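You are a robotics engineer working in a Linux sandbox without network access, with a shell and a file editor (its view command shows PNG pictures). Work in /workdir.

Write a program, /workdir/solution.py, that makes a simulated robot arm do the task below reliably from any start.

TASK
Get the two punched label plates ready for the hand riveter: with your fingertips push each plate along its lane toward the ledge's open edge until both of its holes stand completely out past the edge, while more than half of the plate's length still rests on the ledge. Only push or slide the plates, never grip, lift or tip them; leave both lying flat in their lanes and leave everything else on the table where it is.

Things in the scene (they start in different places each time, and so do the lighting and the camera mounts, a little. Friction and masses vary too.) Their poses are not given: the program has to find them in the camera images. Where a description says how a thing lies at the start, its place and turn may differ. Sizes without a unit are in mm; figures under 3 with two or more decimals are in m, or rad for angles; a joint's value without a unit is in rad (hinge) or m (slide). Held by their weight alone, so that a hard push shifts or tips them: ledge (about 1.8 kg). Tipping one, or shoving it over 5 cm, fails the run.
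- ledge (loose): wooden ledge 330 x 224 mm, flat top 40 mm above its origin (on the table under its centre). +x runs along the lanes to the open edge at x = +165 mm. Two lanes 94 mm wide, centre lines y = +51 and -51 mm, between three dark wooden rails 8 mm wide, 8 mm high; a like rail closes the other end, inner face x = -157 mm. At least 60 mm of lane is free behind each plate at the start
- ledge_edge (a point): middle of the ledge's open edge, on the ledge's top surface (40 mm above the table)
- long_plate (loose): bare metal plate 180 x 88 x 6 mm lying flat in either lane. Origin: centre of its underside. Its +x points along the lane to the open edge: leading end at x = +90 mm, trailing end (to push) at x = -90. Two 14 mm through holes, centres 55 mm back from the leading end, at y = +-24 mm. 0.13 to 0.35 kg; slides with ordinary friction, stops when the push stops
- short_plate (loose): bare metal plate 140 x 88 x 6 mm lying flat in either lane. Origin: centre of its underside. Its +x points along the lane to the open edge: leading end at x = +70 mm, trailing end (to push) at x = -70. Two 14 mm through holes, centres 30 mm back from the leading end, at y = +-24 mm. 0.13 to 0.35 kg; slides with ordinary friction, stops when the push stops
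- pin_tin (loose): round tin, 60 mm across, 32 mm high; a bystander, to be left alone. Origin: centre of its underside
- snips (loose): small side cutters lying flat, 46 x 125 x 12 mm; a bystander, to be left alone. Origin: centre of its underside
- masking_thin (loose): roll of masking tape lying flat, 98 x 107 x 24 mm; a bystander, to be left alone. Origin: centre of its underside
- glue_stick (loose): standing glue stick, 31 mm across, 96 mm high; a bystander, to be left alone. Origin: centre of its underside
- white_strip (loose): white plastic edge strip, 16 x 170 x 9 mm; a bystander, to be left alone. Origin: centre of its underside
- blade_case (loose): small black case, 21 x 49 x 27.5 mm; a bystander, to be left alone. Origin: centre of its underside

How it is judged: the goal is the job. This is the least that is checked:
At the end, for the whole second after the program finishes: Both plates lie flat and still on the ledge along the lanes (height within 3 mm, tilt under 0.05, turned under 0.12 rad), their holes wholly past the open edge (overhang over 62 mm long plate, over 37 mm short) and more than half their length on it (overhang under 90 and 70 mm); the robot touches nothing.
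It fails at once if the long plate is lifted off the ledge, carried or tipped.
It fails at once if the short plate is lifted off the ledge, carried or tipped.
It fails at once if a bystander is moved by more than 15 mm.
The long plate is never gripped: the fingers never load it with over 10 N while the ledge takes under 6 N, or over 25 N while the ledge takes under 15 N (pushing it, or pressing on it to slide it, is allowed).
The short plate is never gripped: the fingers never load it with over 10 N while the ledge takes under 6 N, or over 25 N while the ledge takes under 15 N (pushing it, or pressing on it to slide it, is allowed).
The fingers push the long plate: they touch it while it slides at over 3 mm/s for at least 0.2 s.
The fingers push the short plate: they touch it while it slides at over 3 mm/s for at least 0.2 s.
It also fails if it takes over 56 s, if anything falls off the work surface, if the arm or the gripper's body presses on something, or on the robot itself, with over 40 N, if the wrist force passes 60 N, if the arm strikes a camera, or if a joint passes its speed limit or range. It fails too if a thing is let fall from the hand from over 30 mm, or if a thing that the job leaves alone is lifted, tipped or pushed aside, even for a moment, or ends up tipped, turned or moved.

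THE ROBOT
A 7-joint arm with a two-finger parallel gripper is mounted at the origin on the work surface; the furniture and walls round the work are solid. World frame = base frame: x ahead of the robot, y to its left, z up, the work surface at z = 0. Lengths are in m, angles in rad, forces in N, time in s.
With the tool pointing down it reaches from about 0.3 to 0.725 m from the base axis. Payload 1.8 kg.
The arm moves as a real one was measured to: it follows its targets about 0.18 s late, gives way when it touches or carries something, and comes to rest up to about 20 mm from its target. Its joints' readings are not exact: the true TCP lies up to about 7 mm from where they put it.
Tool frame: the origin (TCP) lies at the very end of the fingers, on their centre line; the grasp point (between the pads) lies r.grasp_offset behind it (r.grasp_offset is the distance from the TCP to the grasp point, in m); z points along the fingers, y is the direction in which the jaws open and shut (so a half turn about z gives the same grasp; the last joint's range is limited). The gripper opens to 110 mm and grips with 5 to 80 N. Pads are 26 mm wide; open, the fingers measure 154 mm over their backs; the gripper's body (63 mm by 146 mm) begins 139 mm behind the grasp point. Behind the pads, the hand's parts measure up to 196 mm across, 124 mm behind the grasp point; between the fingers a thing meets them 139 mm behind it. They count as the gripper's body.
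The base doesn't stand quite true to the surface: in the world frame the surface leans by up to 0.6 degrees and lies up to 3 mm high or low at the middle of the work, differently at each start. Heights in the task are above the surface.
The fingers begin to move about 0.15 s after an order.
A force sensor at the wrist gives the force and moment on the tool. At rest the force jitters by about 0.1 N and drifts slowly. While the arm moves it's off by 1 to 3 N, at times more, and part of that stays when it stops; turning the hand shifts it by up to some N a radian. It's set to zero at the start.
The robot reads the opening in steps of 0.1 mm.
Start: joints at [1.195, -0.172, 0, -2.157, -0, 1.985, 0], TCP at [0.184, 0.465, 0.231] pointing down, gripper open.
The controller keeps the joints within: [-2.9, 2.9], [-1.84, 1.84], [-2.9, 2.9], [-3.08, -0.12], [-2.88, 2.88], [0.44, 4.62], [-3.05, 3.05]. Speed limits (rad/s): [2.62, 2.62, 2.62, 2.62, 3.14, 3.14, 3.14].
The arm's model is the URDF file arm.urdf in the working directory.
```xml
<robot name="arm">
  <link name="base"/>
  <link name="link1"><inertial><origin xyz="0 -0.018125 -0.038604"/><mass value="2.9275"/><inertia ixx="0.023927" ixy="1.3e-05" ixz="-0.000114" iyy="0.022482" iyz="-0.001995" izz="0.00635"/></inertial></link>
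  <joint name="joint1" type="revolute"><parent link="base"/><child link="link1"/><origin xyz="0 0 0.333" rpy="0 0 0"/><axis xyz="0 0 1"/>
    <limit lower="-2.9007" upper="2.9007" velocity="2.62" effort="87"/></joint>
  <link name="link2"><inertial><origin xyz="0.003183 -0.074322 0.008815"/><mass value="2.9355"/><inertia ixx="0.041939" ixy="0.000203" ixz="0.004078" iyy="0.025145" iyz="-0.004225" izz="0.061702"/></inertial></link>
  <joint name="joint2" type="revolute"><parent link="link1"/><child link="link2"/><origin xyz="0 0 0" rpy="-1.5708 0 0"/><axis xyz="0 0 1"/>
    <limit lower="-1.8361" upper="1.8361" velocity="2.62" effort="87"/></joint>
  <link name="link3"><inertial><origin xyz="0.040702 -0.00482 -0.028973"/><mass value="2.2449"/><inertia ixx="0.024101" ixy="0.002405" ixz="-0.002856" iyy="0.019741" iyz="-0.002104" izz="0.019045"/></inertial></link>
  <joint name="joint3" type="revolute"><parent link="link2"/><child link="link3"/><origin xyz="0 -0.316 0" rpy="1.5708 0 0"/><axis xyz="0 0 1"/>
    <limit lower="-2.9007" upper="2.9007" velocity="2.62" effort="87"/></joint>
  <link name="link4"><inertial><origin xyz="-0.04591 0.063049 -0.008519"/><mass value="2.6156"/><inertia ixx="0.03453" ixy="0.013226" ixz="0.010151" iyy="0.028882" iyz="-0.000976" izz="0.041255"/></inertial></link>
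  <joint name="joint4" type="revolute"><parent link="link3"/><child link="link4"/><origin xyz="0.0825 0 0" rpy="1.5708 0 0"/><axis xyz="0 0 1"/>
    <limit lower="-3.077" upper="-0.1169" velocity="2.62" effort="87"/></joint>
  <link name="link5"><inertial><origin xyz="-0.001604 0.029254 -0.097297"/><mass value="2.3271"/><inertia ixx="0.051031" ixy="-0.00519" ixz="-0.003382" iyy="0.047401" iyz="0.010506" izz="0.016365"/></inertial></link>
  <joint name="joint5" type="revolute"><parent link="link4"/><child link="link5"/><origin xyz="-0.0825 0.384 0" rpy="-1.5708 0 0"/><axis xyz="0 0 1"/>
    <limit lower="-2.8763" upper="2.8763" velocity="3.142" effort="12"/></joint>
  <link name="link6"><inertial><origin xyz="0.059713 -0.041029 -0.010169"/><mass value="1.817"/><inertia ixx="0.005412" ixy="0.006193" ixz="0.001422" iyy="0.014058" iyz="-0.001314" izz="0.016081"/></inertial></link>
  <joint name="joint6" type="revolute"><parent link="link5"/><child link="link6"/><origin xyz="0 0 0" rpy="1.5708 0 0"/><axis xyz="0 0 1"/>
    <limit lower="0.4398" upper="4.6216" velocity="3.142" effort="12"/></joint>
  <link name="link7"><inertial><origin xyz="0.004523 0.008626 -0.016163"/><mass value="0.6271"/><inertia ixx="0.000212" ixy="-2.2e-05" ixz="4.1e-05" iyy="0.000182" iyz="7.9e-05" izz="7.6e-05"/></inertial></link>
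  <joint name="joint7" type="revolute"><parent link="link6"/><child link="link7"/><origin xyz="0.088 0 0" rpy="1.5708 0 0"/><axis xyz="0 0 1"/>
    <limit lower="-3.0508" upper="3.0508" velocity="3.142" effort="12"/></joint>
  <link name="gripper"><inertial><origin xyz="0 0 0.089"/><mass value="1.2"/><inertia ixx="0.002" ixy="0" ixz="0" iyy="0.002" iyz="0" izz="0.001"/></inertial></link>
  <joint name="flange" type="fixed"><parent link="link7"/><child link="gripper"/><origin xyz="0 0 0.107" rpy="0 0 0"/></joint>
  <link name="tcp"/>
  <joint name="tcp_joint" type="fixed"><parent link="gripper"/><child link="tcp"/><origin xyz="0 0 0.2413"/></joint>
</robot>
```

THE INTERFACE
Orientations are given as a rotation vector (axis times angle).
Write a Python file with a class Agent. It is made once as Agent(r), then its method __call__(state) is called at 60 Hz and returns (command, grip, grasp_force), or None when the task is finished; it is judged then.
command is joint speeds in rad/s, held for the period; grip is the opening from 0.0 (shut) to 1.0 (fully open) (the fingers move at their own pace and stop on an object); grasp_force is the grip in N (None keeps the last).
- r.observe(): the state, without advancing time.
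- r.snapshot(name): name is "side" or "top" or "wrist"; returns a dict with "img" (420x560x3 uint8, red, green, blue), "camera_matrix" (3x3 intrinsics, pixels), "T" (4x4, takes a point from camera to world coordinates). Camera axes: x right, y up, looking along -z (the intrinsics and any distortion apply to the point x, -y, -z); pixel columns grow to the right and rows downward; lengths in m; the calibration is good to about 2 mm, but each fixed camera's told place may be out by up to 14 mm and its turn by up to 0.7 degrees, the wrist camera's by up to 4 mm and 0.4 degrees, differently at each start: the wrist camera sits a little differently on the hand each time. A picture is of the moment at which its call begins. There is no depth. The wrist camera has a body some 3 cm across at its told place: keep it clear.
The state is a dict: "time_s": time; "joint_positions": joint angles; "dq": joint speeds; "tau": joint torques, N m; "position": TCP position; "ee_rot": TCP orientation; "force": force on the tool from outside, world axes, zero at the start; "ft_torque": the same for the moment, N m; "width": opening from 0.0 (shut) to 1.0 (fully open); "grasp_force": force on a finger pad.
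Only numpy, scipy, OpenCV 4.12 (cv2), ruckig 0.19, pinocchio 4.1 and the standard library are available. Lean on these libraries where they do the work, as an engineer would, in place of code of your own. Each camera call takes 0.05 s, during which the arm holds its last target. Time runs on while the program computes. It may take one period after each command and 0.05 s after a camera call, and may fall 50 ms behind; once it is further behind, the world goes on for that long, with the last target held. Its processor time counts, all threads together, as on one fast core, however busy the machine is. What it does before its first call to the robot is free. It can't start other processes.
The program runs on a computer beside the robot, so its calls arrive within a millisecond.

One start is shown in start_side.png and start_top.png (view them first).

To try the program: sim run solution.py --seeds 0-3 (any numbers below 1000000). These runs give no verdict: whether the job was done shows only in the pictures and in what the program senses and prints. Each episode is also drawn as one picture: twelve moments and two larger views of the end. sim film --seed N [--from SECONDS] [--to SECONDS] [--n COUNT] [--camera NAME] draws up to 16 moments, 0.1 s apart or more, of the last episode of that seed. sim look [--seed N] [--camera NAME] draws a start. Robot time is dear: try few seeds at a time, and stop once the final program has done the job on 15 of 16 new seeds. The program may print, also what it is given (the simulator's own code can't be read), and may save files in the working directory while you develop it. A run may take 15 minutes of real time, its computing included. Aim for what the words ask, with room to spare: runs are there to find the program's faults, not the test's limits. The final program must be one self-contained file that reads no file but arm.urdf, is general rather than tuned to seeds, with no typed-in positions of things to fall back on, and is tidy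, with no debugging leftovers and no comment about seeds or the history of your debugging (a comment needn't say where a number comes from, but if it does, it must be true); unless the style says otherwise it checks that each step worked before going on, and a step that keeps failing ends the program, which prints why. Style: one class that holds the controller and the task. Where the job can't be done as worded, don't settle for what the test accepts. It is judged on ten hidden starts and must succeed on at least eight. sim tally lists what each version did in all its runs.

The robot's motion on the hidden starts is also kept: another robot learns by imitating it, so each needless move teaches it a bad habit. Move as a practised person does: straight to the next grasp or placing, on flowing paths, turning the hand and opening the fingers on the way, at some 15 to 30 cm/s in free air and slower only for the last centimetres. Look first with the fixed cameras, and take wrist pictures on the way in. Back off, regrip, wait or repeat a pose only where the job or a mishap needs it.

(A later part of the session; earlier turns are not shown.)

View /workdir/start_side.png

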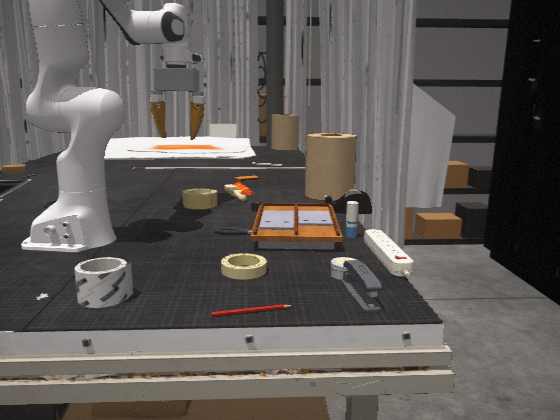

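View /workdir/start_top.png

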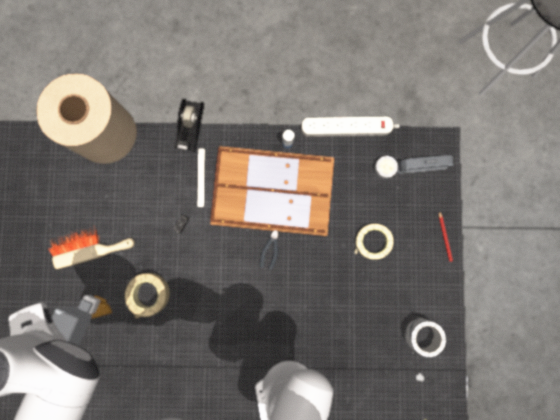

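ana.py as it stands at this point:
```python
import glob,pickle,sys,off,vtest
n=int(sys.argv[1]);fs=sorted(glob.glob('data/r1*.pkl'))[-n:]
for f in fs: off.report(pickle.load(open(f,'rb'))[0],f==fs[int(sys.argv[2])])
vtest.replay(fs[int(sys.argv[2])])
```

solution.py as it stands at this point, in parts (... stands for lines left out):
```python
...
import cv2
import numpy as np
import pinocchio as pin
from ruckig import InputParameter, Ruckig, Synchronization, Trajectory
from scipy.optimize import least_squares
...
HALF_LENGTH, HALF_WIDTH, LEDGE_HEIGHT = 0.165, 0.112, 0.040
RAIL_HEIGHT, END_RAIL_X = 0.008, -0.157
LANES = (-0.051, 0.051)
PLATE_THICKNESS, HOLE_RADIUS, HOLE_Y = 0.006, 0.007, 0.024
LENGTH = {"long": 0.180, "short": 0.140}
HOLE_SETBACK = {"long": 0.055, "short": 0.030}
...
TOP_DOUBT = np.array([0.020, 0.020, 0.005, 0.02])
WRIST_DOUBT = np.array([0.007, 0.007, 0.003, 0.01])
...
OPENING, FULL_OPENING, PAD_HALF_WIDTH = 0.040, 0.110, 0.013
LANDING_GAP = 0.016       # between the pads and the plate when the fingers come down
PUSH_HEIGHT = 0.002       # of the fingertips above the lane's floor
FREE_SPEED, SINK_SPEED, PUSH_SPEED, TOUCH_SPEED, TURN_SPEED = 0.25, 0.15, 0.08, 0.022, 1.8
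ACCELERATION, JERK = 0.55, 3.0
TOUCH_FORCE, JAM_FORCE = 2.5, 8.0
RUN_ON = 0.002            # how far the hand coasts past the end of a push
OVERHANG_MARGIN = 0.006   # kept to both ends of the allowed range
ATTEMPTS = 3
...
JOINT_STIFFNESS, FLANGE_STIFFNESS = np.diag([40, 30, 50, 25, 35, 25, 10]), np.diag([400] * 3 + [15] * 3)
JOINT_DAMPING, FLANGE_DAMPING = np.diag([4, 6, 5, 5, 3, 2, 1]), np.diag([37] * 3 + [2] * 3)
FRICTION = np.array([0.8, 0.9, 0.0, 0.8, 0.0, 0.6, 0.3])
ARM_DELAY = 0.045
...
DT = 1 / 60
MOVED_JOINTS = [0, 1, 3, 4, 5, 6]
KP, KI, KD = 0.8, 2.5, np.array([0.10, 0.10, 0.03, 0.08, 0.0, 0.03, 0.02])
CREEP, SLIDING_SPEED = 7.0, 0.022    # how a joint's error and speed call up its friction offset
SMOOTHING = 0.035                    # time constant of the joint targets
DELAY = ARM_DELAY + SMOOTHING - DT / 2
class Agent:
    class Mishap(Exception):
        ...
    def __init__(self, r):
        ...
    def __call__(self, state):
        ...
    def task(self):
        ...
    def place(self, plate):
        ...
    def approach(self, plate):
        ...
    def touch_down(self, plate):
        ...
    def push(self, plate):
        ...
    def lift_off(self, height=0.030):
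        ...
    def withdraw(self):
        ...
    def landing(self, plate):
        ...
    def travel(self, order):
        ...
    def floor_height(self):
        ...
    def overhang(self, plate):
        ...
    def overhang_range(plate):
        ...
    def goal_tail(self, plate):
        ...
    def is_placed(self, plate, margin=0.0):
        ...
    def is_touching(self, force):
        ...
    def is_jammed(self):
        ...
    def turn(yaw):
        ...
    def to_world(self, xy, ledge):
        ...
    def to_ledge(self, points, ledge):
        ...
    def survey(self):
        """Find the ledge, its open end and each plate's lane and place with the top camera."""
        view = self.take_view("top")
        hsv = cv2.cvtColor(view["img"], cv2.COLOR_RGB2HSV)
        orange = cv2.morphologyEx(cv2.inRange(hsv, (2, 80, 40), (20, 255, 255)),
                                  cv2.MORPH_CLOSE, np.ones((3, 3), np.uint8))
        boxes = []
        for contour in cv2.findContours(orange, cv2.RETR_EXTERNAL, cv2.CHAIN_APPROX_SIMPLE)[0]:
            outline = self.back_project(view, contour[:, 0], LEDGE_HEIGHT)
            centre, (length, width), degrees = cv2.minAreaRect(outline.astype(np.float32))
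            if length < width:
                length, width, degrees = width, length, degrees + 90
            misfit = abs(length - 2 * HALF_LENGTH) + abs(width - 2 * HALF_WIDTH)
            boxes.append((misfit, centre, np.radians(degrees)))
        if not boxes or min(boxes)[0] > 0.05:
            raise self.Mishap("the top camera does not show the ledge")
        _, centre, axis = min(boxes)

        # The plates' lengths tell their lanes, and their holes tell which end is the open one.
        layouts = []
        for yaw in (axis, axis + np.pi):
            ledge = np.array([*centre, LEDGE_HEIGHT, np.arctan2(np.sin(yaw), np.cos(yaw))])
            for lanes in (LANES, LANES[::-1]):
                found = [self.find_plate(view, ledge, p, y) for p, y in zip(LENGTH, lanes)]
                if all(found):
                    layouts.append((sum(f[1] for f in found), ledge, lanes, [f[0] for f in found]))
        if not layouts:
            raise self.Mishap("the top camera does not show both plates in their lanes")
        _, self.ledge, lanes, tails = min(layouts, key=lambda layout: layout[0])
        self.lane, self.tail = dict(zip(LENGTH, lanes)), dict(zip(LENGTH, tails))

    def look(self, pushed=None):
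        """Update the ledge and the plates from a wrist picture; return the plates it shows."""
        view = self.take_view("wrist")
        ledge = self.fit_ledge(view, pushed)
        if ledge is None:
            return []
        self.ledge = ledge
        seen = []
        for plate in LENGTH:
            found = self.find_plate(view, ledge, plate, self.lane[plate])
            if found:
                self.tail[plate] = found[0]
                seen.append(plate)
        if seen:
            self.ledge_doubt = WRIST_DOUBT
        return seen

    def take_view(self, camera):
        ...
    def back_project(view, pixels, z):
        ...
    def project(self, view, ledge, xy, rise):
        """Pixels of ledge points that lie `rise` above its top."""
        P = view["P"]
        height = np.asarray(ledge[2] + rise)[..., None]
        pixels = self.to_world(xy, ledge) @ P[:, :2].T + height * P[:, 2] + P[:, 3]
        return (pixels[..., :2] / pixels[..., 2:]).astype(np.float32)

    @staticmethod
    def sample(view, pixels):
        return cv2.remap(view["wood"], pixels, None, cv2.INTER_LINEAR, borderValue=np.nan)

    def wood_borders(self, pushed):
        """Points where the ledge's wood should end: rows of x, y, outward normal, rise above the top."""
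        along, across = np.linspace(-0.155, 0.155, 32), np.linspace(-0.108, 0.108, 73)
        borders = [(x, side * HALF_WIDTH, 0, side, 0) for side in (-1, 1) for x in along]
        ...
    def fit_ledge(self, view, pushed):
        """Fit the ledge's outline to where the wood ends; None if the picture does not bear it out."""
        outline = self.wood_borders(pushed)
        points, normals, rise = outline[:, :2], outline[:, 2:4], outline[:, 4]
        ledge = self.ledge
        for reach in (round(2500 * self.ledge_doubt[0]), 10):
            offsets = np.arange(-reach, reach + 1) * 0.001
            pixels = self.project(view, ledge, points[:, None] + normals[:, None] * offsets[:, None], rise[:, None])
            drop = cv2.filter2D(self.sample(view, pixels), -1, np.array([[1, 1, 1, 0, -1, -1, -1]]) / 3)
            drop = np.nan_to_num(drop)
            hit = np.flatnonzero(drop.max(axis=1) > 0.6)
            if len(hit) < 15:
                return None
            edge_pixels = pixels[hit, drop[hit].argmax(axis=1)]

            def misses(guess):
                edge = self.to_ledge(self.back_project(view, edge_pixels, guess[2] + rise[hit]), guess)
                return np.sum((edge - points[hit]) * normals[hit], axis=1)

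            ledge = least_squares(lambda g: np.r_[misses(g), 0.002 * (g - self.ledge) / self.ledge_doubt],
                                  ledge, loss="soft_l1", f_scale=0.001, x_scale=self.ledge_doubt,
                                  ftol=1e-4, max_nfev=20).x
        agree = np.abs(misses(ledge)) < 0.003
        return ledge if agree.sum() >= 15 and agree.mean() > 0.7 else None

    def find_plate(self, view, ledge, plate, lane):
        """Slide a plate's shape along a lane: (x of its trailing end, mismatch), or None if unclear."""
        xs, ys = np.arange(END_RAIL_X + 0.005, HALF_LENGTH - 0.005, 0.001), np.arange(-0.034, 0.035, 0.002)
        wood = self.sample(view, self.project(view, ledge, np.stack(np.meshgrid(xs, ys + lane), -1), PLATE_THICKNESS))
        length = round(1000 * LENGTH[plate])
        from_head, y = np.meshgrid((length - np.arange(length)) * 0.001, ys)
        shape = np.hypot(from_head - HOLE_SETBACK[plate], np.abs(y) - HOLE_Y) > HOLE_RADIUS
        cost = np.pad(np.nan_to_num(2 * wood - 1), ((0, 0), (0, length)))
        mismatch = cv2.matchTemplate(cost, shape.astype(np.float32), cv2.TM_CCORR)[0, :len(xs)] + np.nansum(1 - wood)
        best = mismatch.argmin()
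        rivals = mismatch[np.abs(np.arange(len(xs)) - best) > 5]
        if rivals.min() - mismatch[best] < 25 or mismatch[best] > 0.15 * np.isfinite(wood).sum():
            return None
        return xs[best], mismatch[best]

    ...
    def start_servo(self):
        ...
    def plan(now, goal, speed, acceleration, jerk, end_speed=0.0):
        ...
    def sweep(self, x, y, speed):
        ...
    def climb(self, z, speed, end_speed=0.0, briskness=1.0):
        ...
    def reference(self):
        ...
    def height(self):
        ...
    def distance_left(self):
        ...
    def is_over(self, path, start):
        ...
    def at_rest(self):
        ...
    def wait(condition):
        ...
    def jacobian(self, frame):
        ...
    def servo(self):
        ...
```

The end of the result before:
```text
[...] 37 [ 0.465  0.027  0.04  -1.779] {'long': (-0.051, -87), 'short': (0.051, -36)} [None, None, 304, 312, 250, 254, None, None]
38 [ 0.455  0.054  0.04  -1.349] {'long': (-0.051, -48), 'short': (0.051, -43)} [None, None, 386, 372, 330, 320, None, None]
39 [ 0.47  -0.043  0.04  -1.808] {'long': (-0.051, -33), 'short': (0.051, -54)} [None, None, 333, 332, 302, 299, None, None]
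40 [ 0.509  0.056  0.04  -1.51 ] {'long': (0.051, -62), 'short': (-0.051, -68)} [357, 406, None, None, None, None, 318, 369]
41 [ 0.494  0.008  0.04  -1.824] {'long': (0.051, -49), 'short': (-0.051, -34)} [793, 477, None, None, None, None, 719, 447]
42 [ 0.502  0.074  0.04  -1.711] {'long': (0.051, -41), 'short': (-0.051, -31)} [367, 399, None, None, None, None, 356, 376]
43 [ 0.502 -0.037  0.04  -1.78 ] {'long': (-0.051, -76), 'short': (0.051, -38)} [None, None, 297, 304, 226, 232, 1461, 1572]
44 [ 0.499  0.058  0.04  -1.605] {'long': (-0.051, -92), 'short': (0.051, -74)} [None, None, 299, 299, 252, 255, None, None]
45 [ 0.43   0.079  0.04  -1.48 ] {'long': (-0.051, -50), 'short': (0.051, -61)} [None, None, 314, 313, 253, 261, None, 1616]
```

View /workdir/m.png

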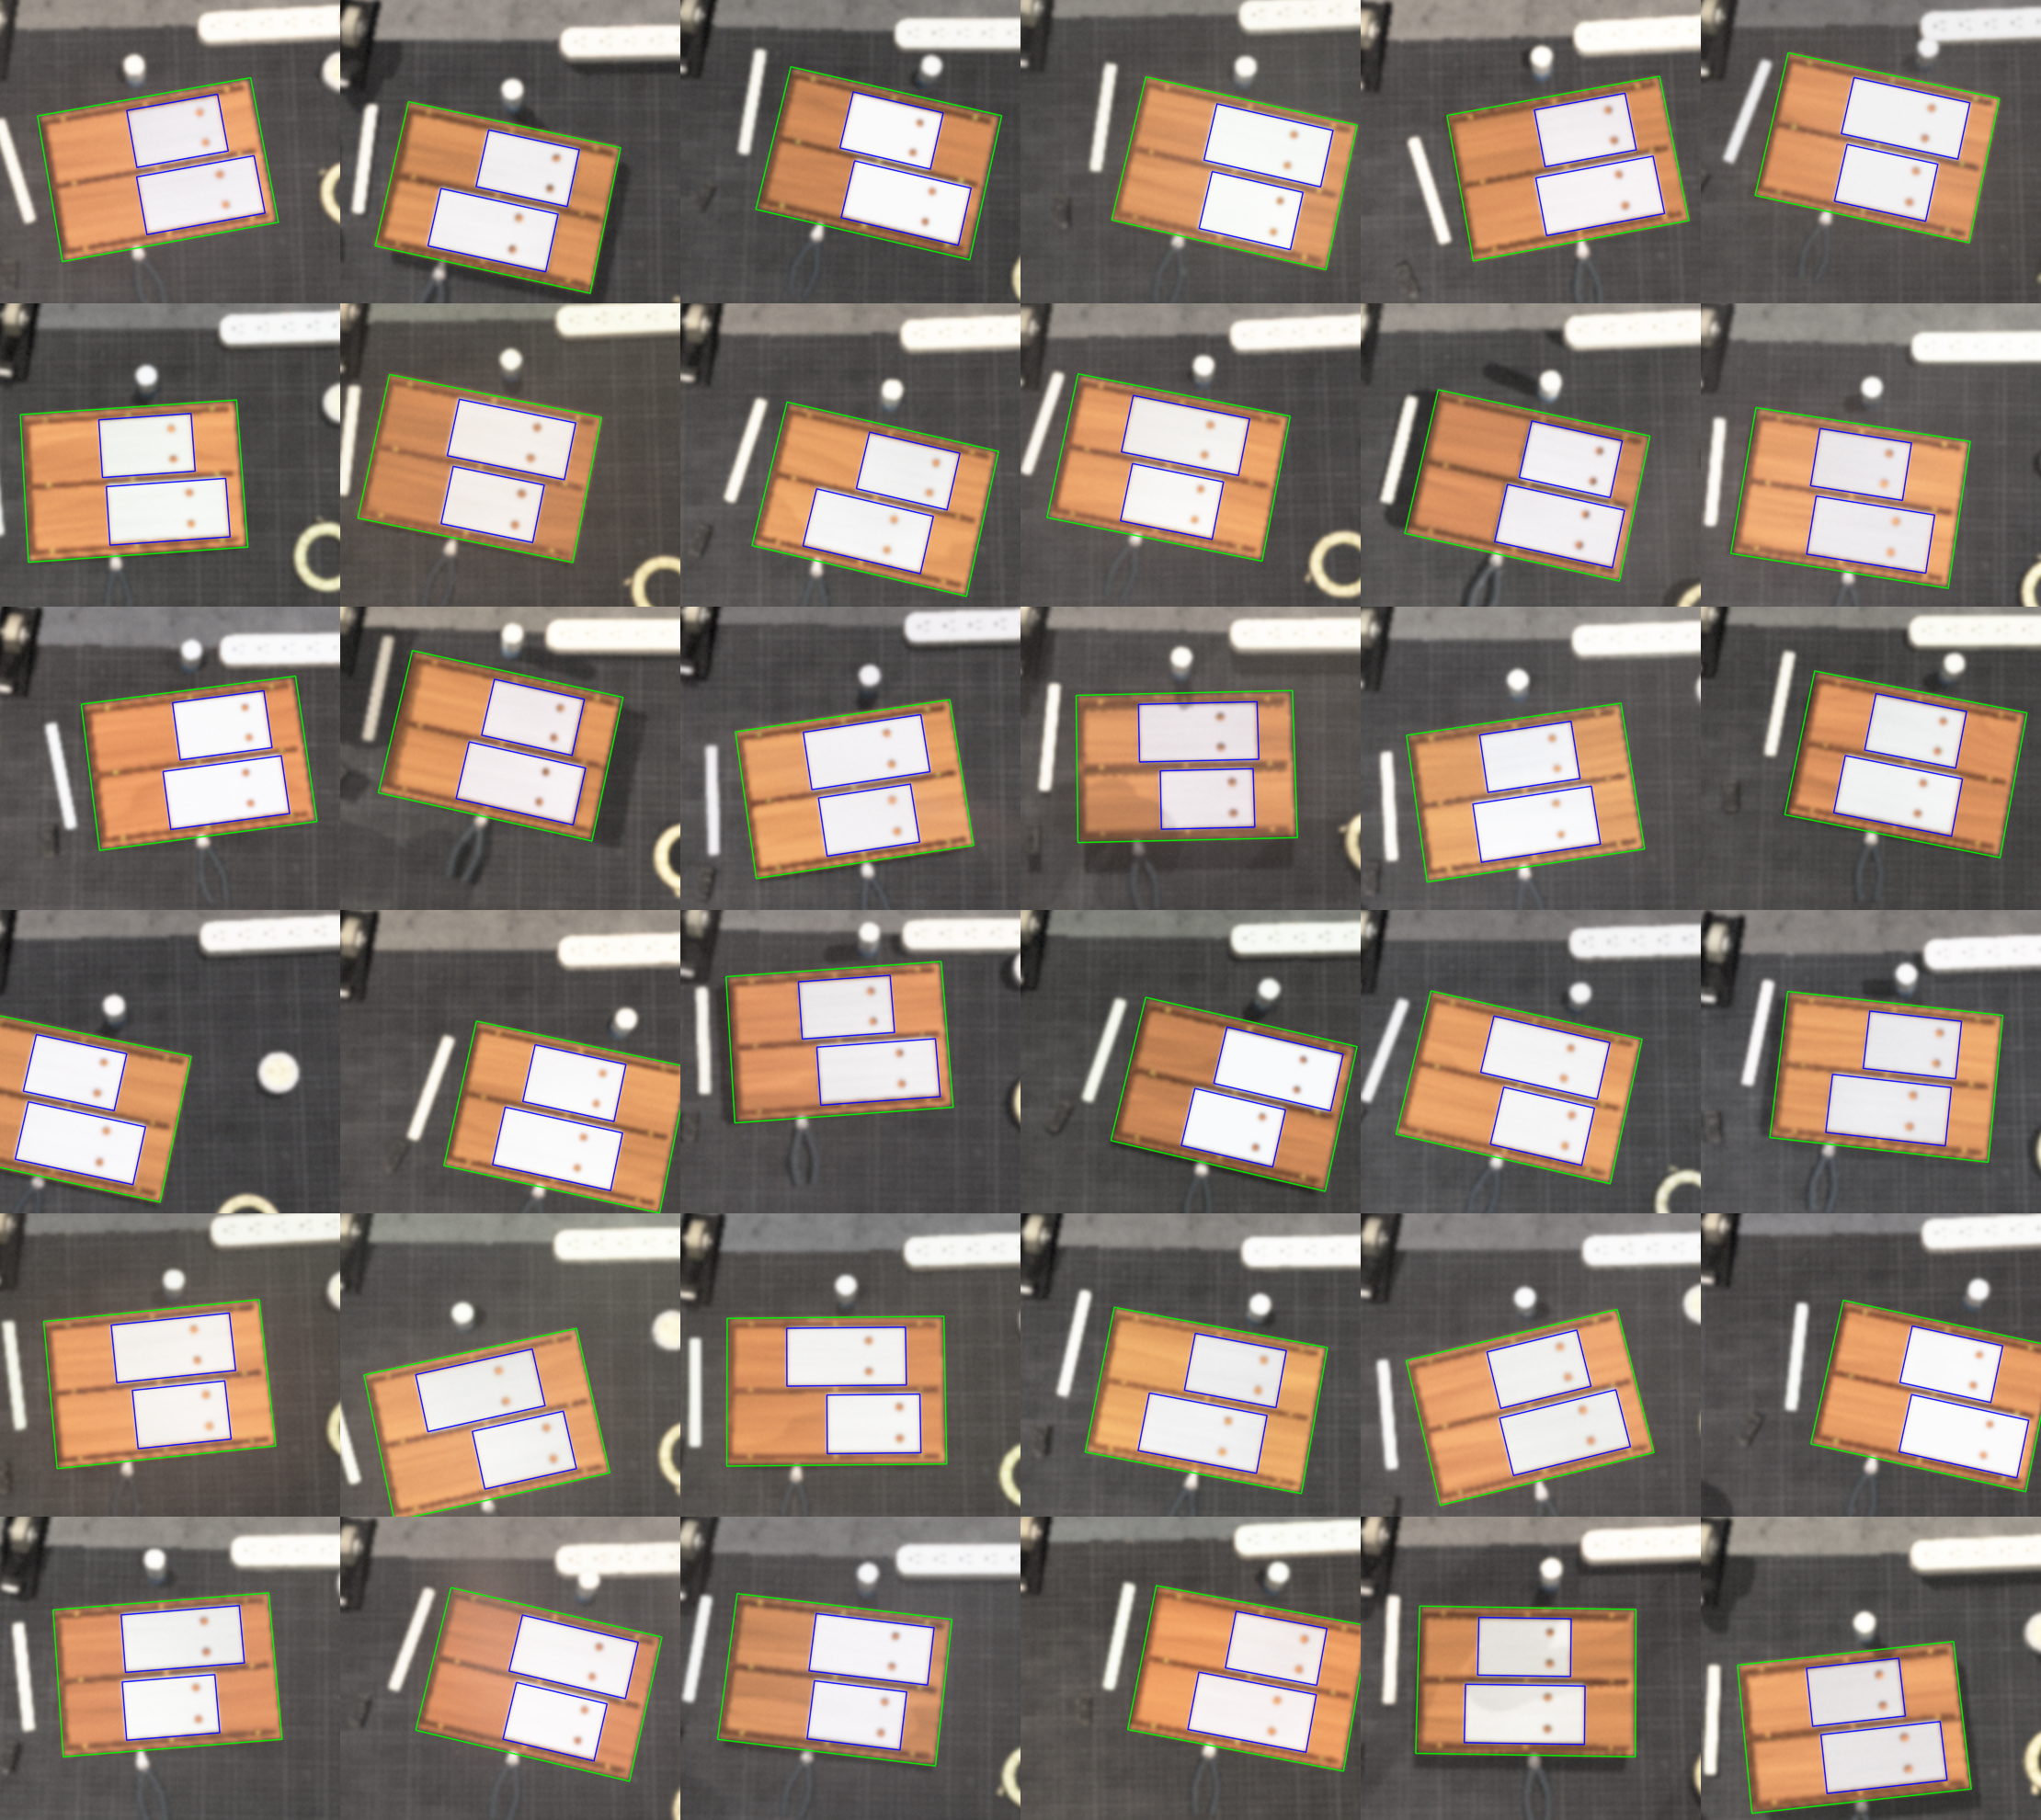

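```bash
cd /workdir; python - <<'E'
s=open('solution.py').read()
def between(a,b,new):
    global s
    i=s.index(a);j=s.index(b,i) if b else len(s)
    s=s[:i]+new+s[j:]
between("        # The plates' lengths tell","    def look(",'''        # The plates' lengths tell their lanes, and their holes tell which end is the open one.
        layouts = []
        for yaw in (axis, axis + np.pi):
            ledge = np.array([*centre, LEDGE_HEIGHT, np.arctan2(np.sin(yaw), np.cos(yaw))])
            for lanes in (LANES, LANES[::-1]):
                lane = dict(zip(LENGTH, lanes))
                tail = {plate: self.find_plate(view, ledge, plate, lane[plate]) for plate in LENGTH}
                if None not in tail.values():
                    holes = [(tail[p] + LENGTH[p] - HOLE_SETBACK[p], lane[p] + y)
                             for p in LENGTH for y in (-HOLE_Y, HOLE_Y)]
                    blue = self.sample(view["img"][..., 2].astype(np.float32),
                                       self.project(view, ledge, [holes], PLATE_THICKNESS))
                    layouts.append((blue.mean(), ledge, lane, tail))
        if not layouts:
            raise self.Mishap("the top camera does not show both plates in their lanes")
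        _, self.ledge, self.lane, self.tail = min(layouts, key=lambda layout: layout[0])

''')
s=s.replace('''            found = self.find_plate(view, ledge, plate, self.lane[plate])
            if found:
                self.tail[plate] = found[0]
''','''            tail = self.find_plate(view, ledge, plate, self.lane[plate])
            if tail is not None:
                self.tail[plate] = tail
''')
s=s.replace('''    def sample(view, pixels):
        return cv2.remap(view["wood"],''','''    def sample(image, pixels):
        return cv2.remap(image,''').replace("self.sample(view, ",'self.sample(view["wood"], ')
s=s.replace("return xs[best], mismatch[best]","return xs[best]").replace("along a lane: (x of its trailing end, mismatch), or None if unclear","along a lane; return the x of its trailing end, or None if unclear")
open('solution.py','w').write(s)
E
python - <<'E'
import pickle,glob,cv2,numpy as np,solution as S,vtest
sh=pickle.load(open('data/run_a1.pkl','rb'))[1][0];ims=[]
for n in range(10,46):
    r=vtest.R();r.shot=dict(sh,img=cv2.imread(f'looks/{n}.png')[...,::-1].copy());a=S.Agent(r);a.state=sh['st']
    sc=[];fp=a.sample
    def f(*x):
        o=fp(*x)
        if o.size==4:sc.append(int(o.mean()))
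        return o
    a.sample=f;a.survey()
    print(n,a.ledge[3].round(2),a.lane['long'],sorted(sc),end=' | ')
E
cat solution.py tail.py > dev.py; for s in 41 28 20; do sim run dev.py --seeds $s; done; python ana.py 3 0 | head -3
```

View /workdir/m.png

View /workdir/p.png

```text
10 -1.41 -0.051 [146, 240] | 11 -1.81 -0.051 [116, 240] | 12 -1.82 -0.051 [139, 249] | 13 -1.82 0.051 [127, 247] | 14 -1.41 -0.051 [122, 242] | 15 -1.81 0.051 [132, 242] | 16 -1.52 -0.051 [140, 240] | 17 -1.79 0.051 [117, 233] | 18 -1.82 -0.051 [138, 242] | 19 -1.79 0.051 [141, 239] | 20 -1.81 -0.051 [119, 241] | 21 -1.75 -0.051 [137, 235] | 22 -1.46 -0.051 [149, 251] | 23 -1.81 -0.051 [130, 237] | 24 -1.44 0.051 [124, 242] | 25 -1.57 0.051 [121, 232] | 26 -1.44 -0.051 [151, 248] | 27 -1.79 -0.051 [137, 239] | 28 -1.8 -0.051 [129, 248] | 29 -1.81 -0.051 [134, 250] | 30 -1.52 -0.051 [135, 235] | 31 -1.82 0.051 [134, 251] | 32 -1.82 0.051 [131, 245] | 33 -1.7 -0.051 [124, 236] | 34 -1.49 0.051 [137, 238] | 35 -1.37 0.051 [133, 238] | 36 -1.58 0.051 [125, 242] | 37 -1.78 -0.051 [124, 239] | 38 -1.35 -0.051 [134, 236] | 39 -1.81 -0.051 [137, 250] | 40 -1.51 0.051 [134, 245] | 41 -1.82 0.051 [146, 248] | 42 -1.71 0.051 [135, 245] | 43 -1.78 0.051 [122, 126, 240] | 44 -1.61 -0.051 [114, 225] | 45 -1.48 -0.051 [127, 227] | seed 41: ran (12.97 s)
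  peaks (forces smoothed over 0.04 s; joint_speed as a share of its limit): {'wrist_N': 6.99, 'joint_speed': 0.43}
  printed:
     2.07 [ 0.5488 -0.0045  0.0436 -1.8032] {'long': -32, 'short': -57} 2 [-129.9 -154.6] None
     2.43 [ 0.5489 -0.0047  0.0489 -1.7999] {'long': -32, 'short': -57} 2 [-77.4 -80.9] None
     5.40 [ 0.5475 -0.0053  0.0484 -1.8012] {'long': -33, 'short': 10} 2 [ 21.7 -50.5] 0.0438
     6.08 [ 0.5469 -0.0051  0.0488 -1.8004] {'long': -32, 'short': 54} 2 [ 64.6 -50.7] 0.0438
     7.27 [ 0.5482 -0.0076  0.0477 -1.806 ] {'long': -35, 'short': 52} 2 [-51.2  25.9] 0.0438
     9.78 [ 0.5482 -0.0076  0.0474 -1.8101] {'long': 34, 'short': 53} 2 [ 5.2 51. ] 0.0443
    10.45 [ 0.5476 -0.0065  0.0475 -1.8059] {'long': 76, 'short': 54} 2 [47.6 51.4] 0.0443
    11.62 [ 0.5474 -0.0102  0.0481 -1.8087] {'long': 74, 'short': 51} 2 [-5.9 49.8] 0.0443
    Done. Overhang: short plate 51 mm, long plate 74 mm
seed 41 drawn, picture: /workdir/pics/film_5_41.png
1 run
seed 28: ran (12.67 s)
  peaks (forces smoothed over 0.04 s; joint_speed as a share of its limit): {'wrist_N': 6.78, 'joint_speed': 0.63}
  printed:
     1.32 [ 0.488   0.1784  0.04   -1.8031] {'long': -43, 'short': -96} 1 [-137.3 -170. ] None
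     1.70 [ 0.4884  0.1755  0.045  -1.8072] {'long': -45, 'short': -97} 2 [-103.1  -83.4] None
     4.68 [ 0.4852  0.1761  0.0437 -1.8033] {'long': 35, 'short': -96} 2 [  5.5 -48.6] 0.0447
     5.35 [ 0.485   0.176   0.0436 -1.802 ] {'long': 76, 'short': -95} 2 [ 46.2 -51.8] 0.0447
     6.52 [ 0.4861  0.1742  0.0434 -1.8027] {'long': 75, 'short': -96} 2 [-71.6  26.1] 0.0447
     9.48 [ 0.4856  0.1741  0.0424 -1.8058] {'long': 75, 'short': 12} 2 [23.4 50.9] 0.0458
    10.15 [ 0.4853  0.1744  0.0419 -1.8052] {'long': 76, 'short': 54} 2 [65.  50.2] 0.0458
    11.32 [ 0.4838  0.1666  0.0409 -1.8067] {'long': 69, 'short': 48} 2 [ 7.2 48.9] 0.0458
    Done. Overhang: long plate 69 mm, short plate 48 mm
seed 28 drawn, picture: /workdir/pics/film_6_28.png
1 run
seed 20: ran (12.28 s)
  peaks (forces smoothed over 0.04 s; joint_speed as a share of its limit): {'wrist_N': 7.68, 'joint_speed': 0.43}
  printed:
     1.93 [ 0.5035  0.0331  0.0464 -1.8081] {'long': -16, 'short': -40} 2 [-110.8 -139.4] None
     2.22 [ 0.5035  0.0325  0.0473 -1.8016] {'long': -16, 'short': -40} 2 [-69.4 -86.8] None
     5.00 [ 0.502   0.0329  0.0454 -1.8023] {'long': 33, 'short': -40} 2 [  6.4 -49.9] 0.0421
     5.68 [ 0.5015  0.0332  0.0457 -1.8037] {'long': 76, 'short': -39} 2 [ 49.1 -50.8] 0.0421
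     6.78 [ 0.5025  0.0302  0.0444 -1.8055] {'long': 74, 'short': -41} 2 [-29.   14.5] 0.0421
     9.07 [ 0.5025  0.0313  0.0433 -1.8086] {'long': 76, 'short': 9} 2 [23.2 51.1] 0.0431
     9.77 [ 0.5024  0.0314  0.0434 -1.8096] {'long': 76, 'short': 53} 2 [67.1 50.4] 0.0431
    10.93 [ 0.5027  0.03    0.0441 -1.8112] {'long': 75, 'short': 53} 2 [15.8 48.8] 0.0431
    Done. Overhang: long plate 75 mm, short plate 53 mm
seed 20 drawn, picture: /workdir/pics/film_7_20.png
1 run
T 11.6 push err xy [2.  3.3] z -1.3 -0.2 all [6.1 4.  6.4] F 8.2 cmd rough 0.0226
T 11.2 push err xy [2.5 3.4] z -1.5 0.1 all [5.4 4.2 6.1] F 8.6 cmd rough 0.0248
T 10.9 push err xy [2.  2.5] z -1.3 -0.3 all [5.4 5.2 6.3] F 8.4 cmd rough 0.0269
```

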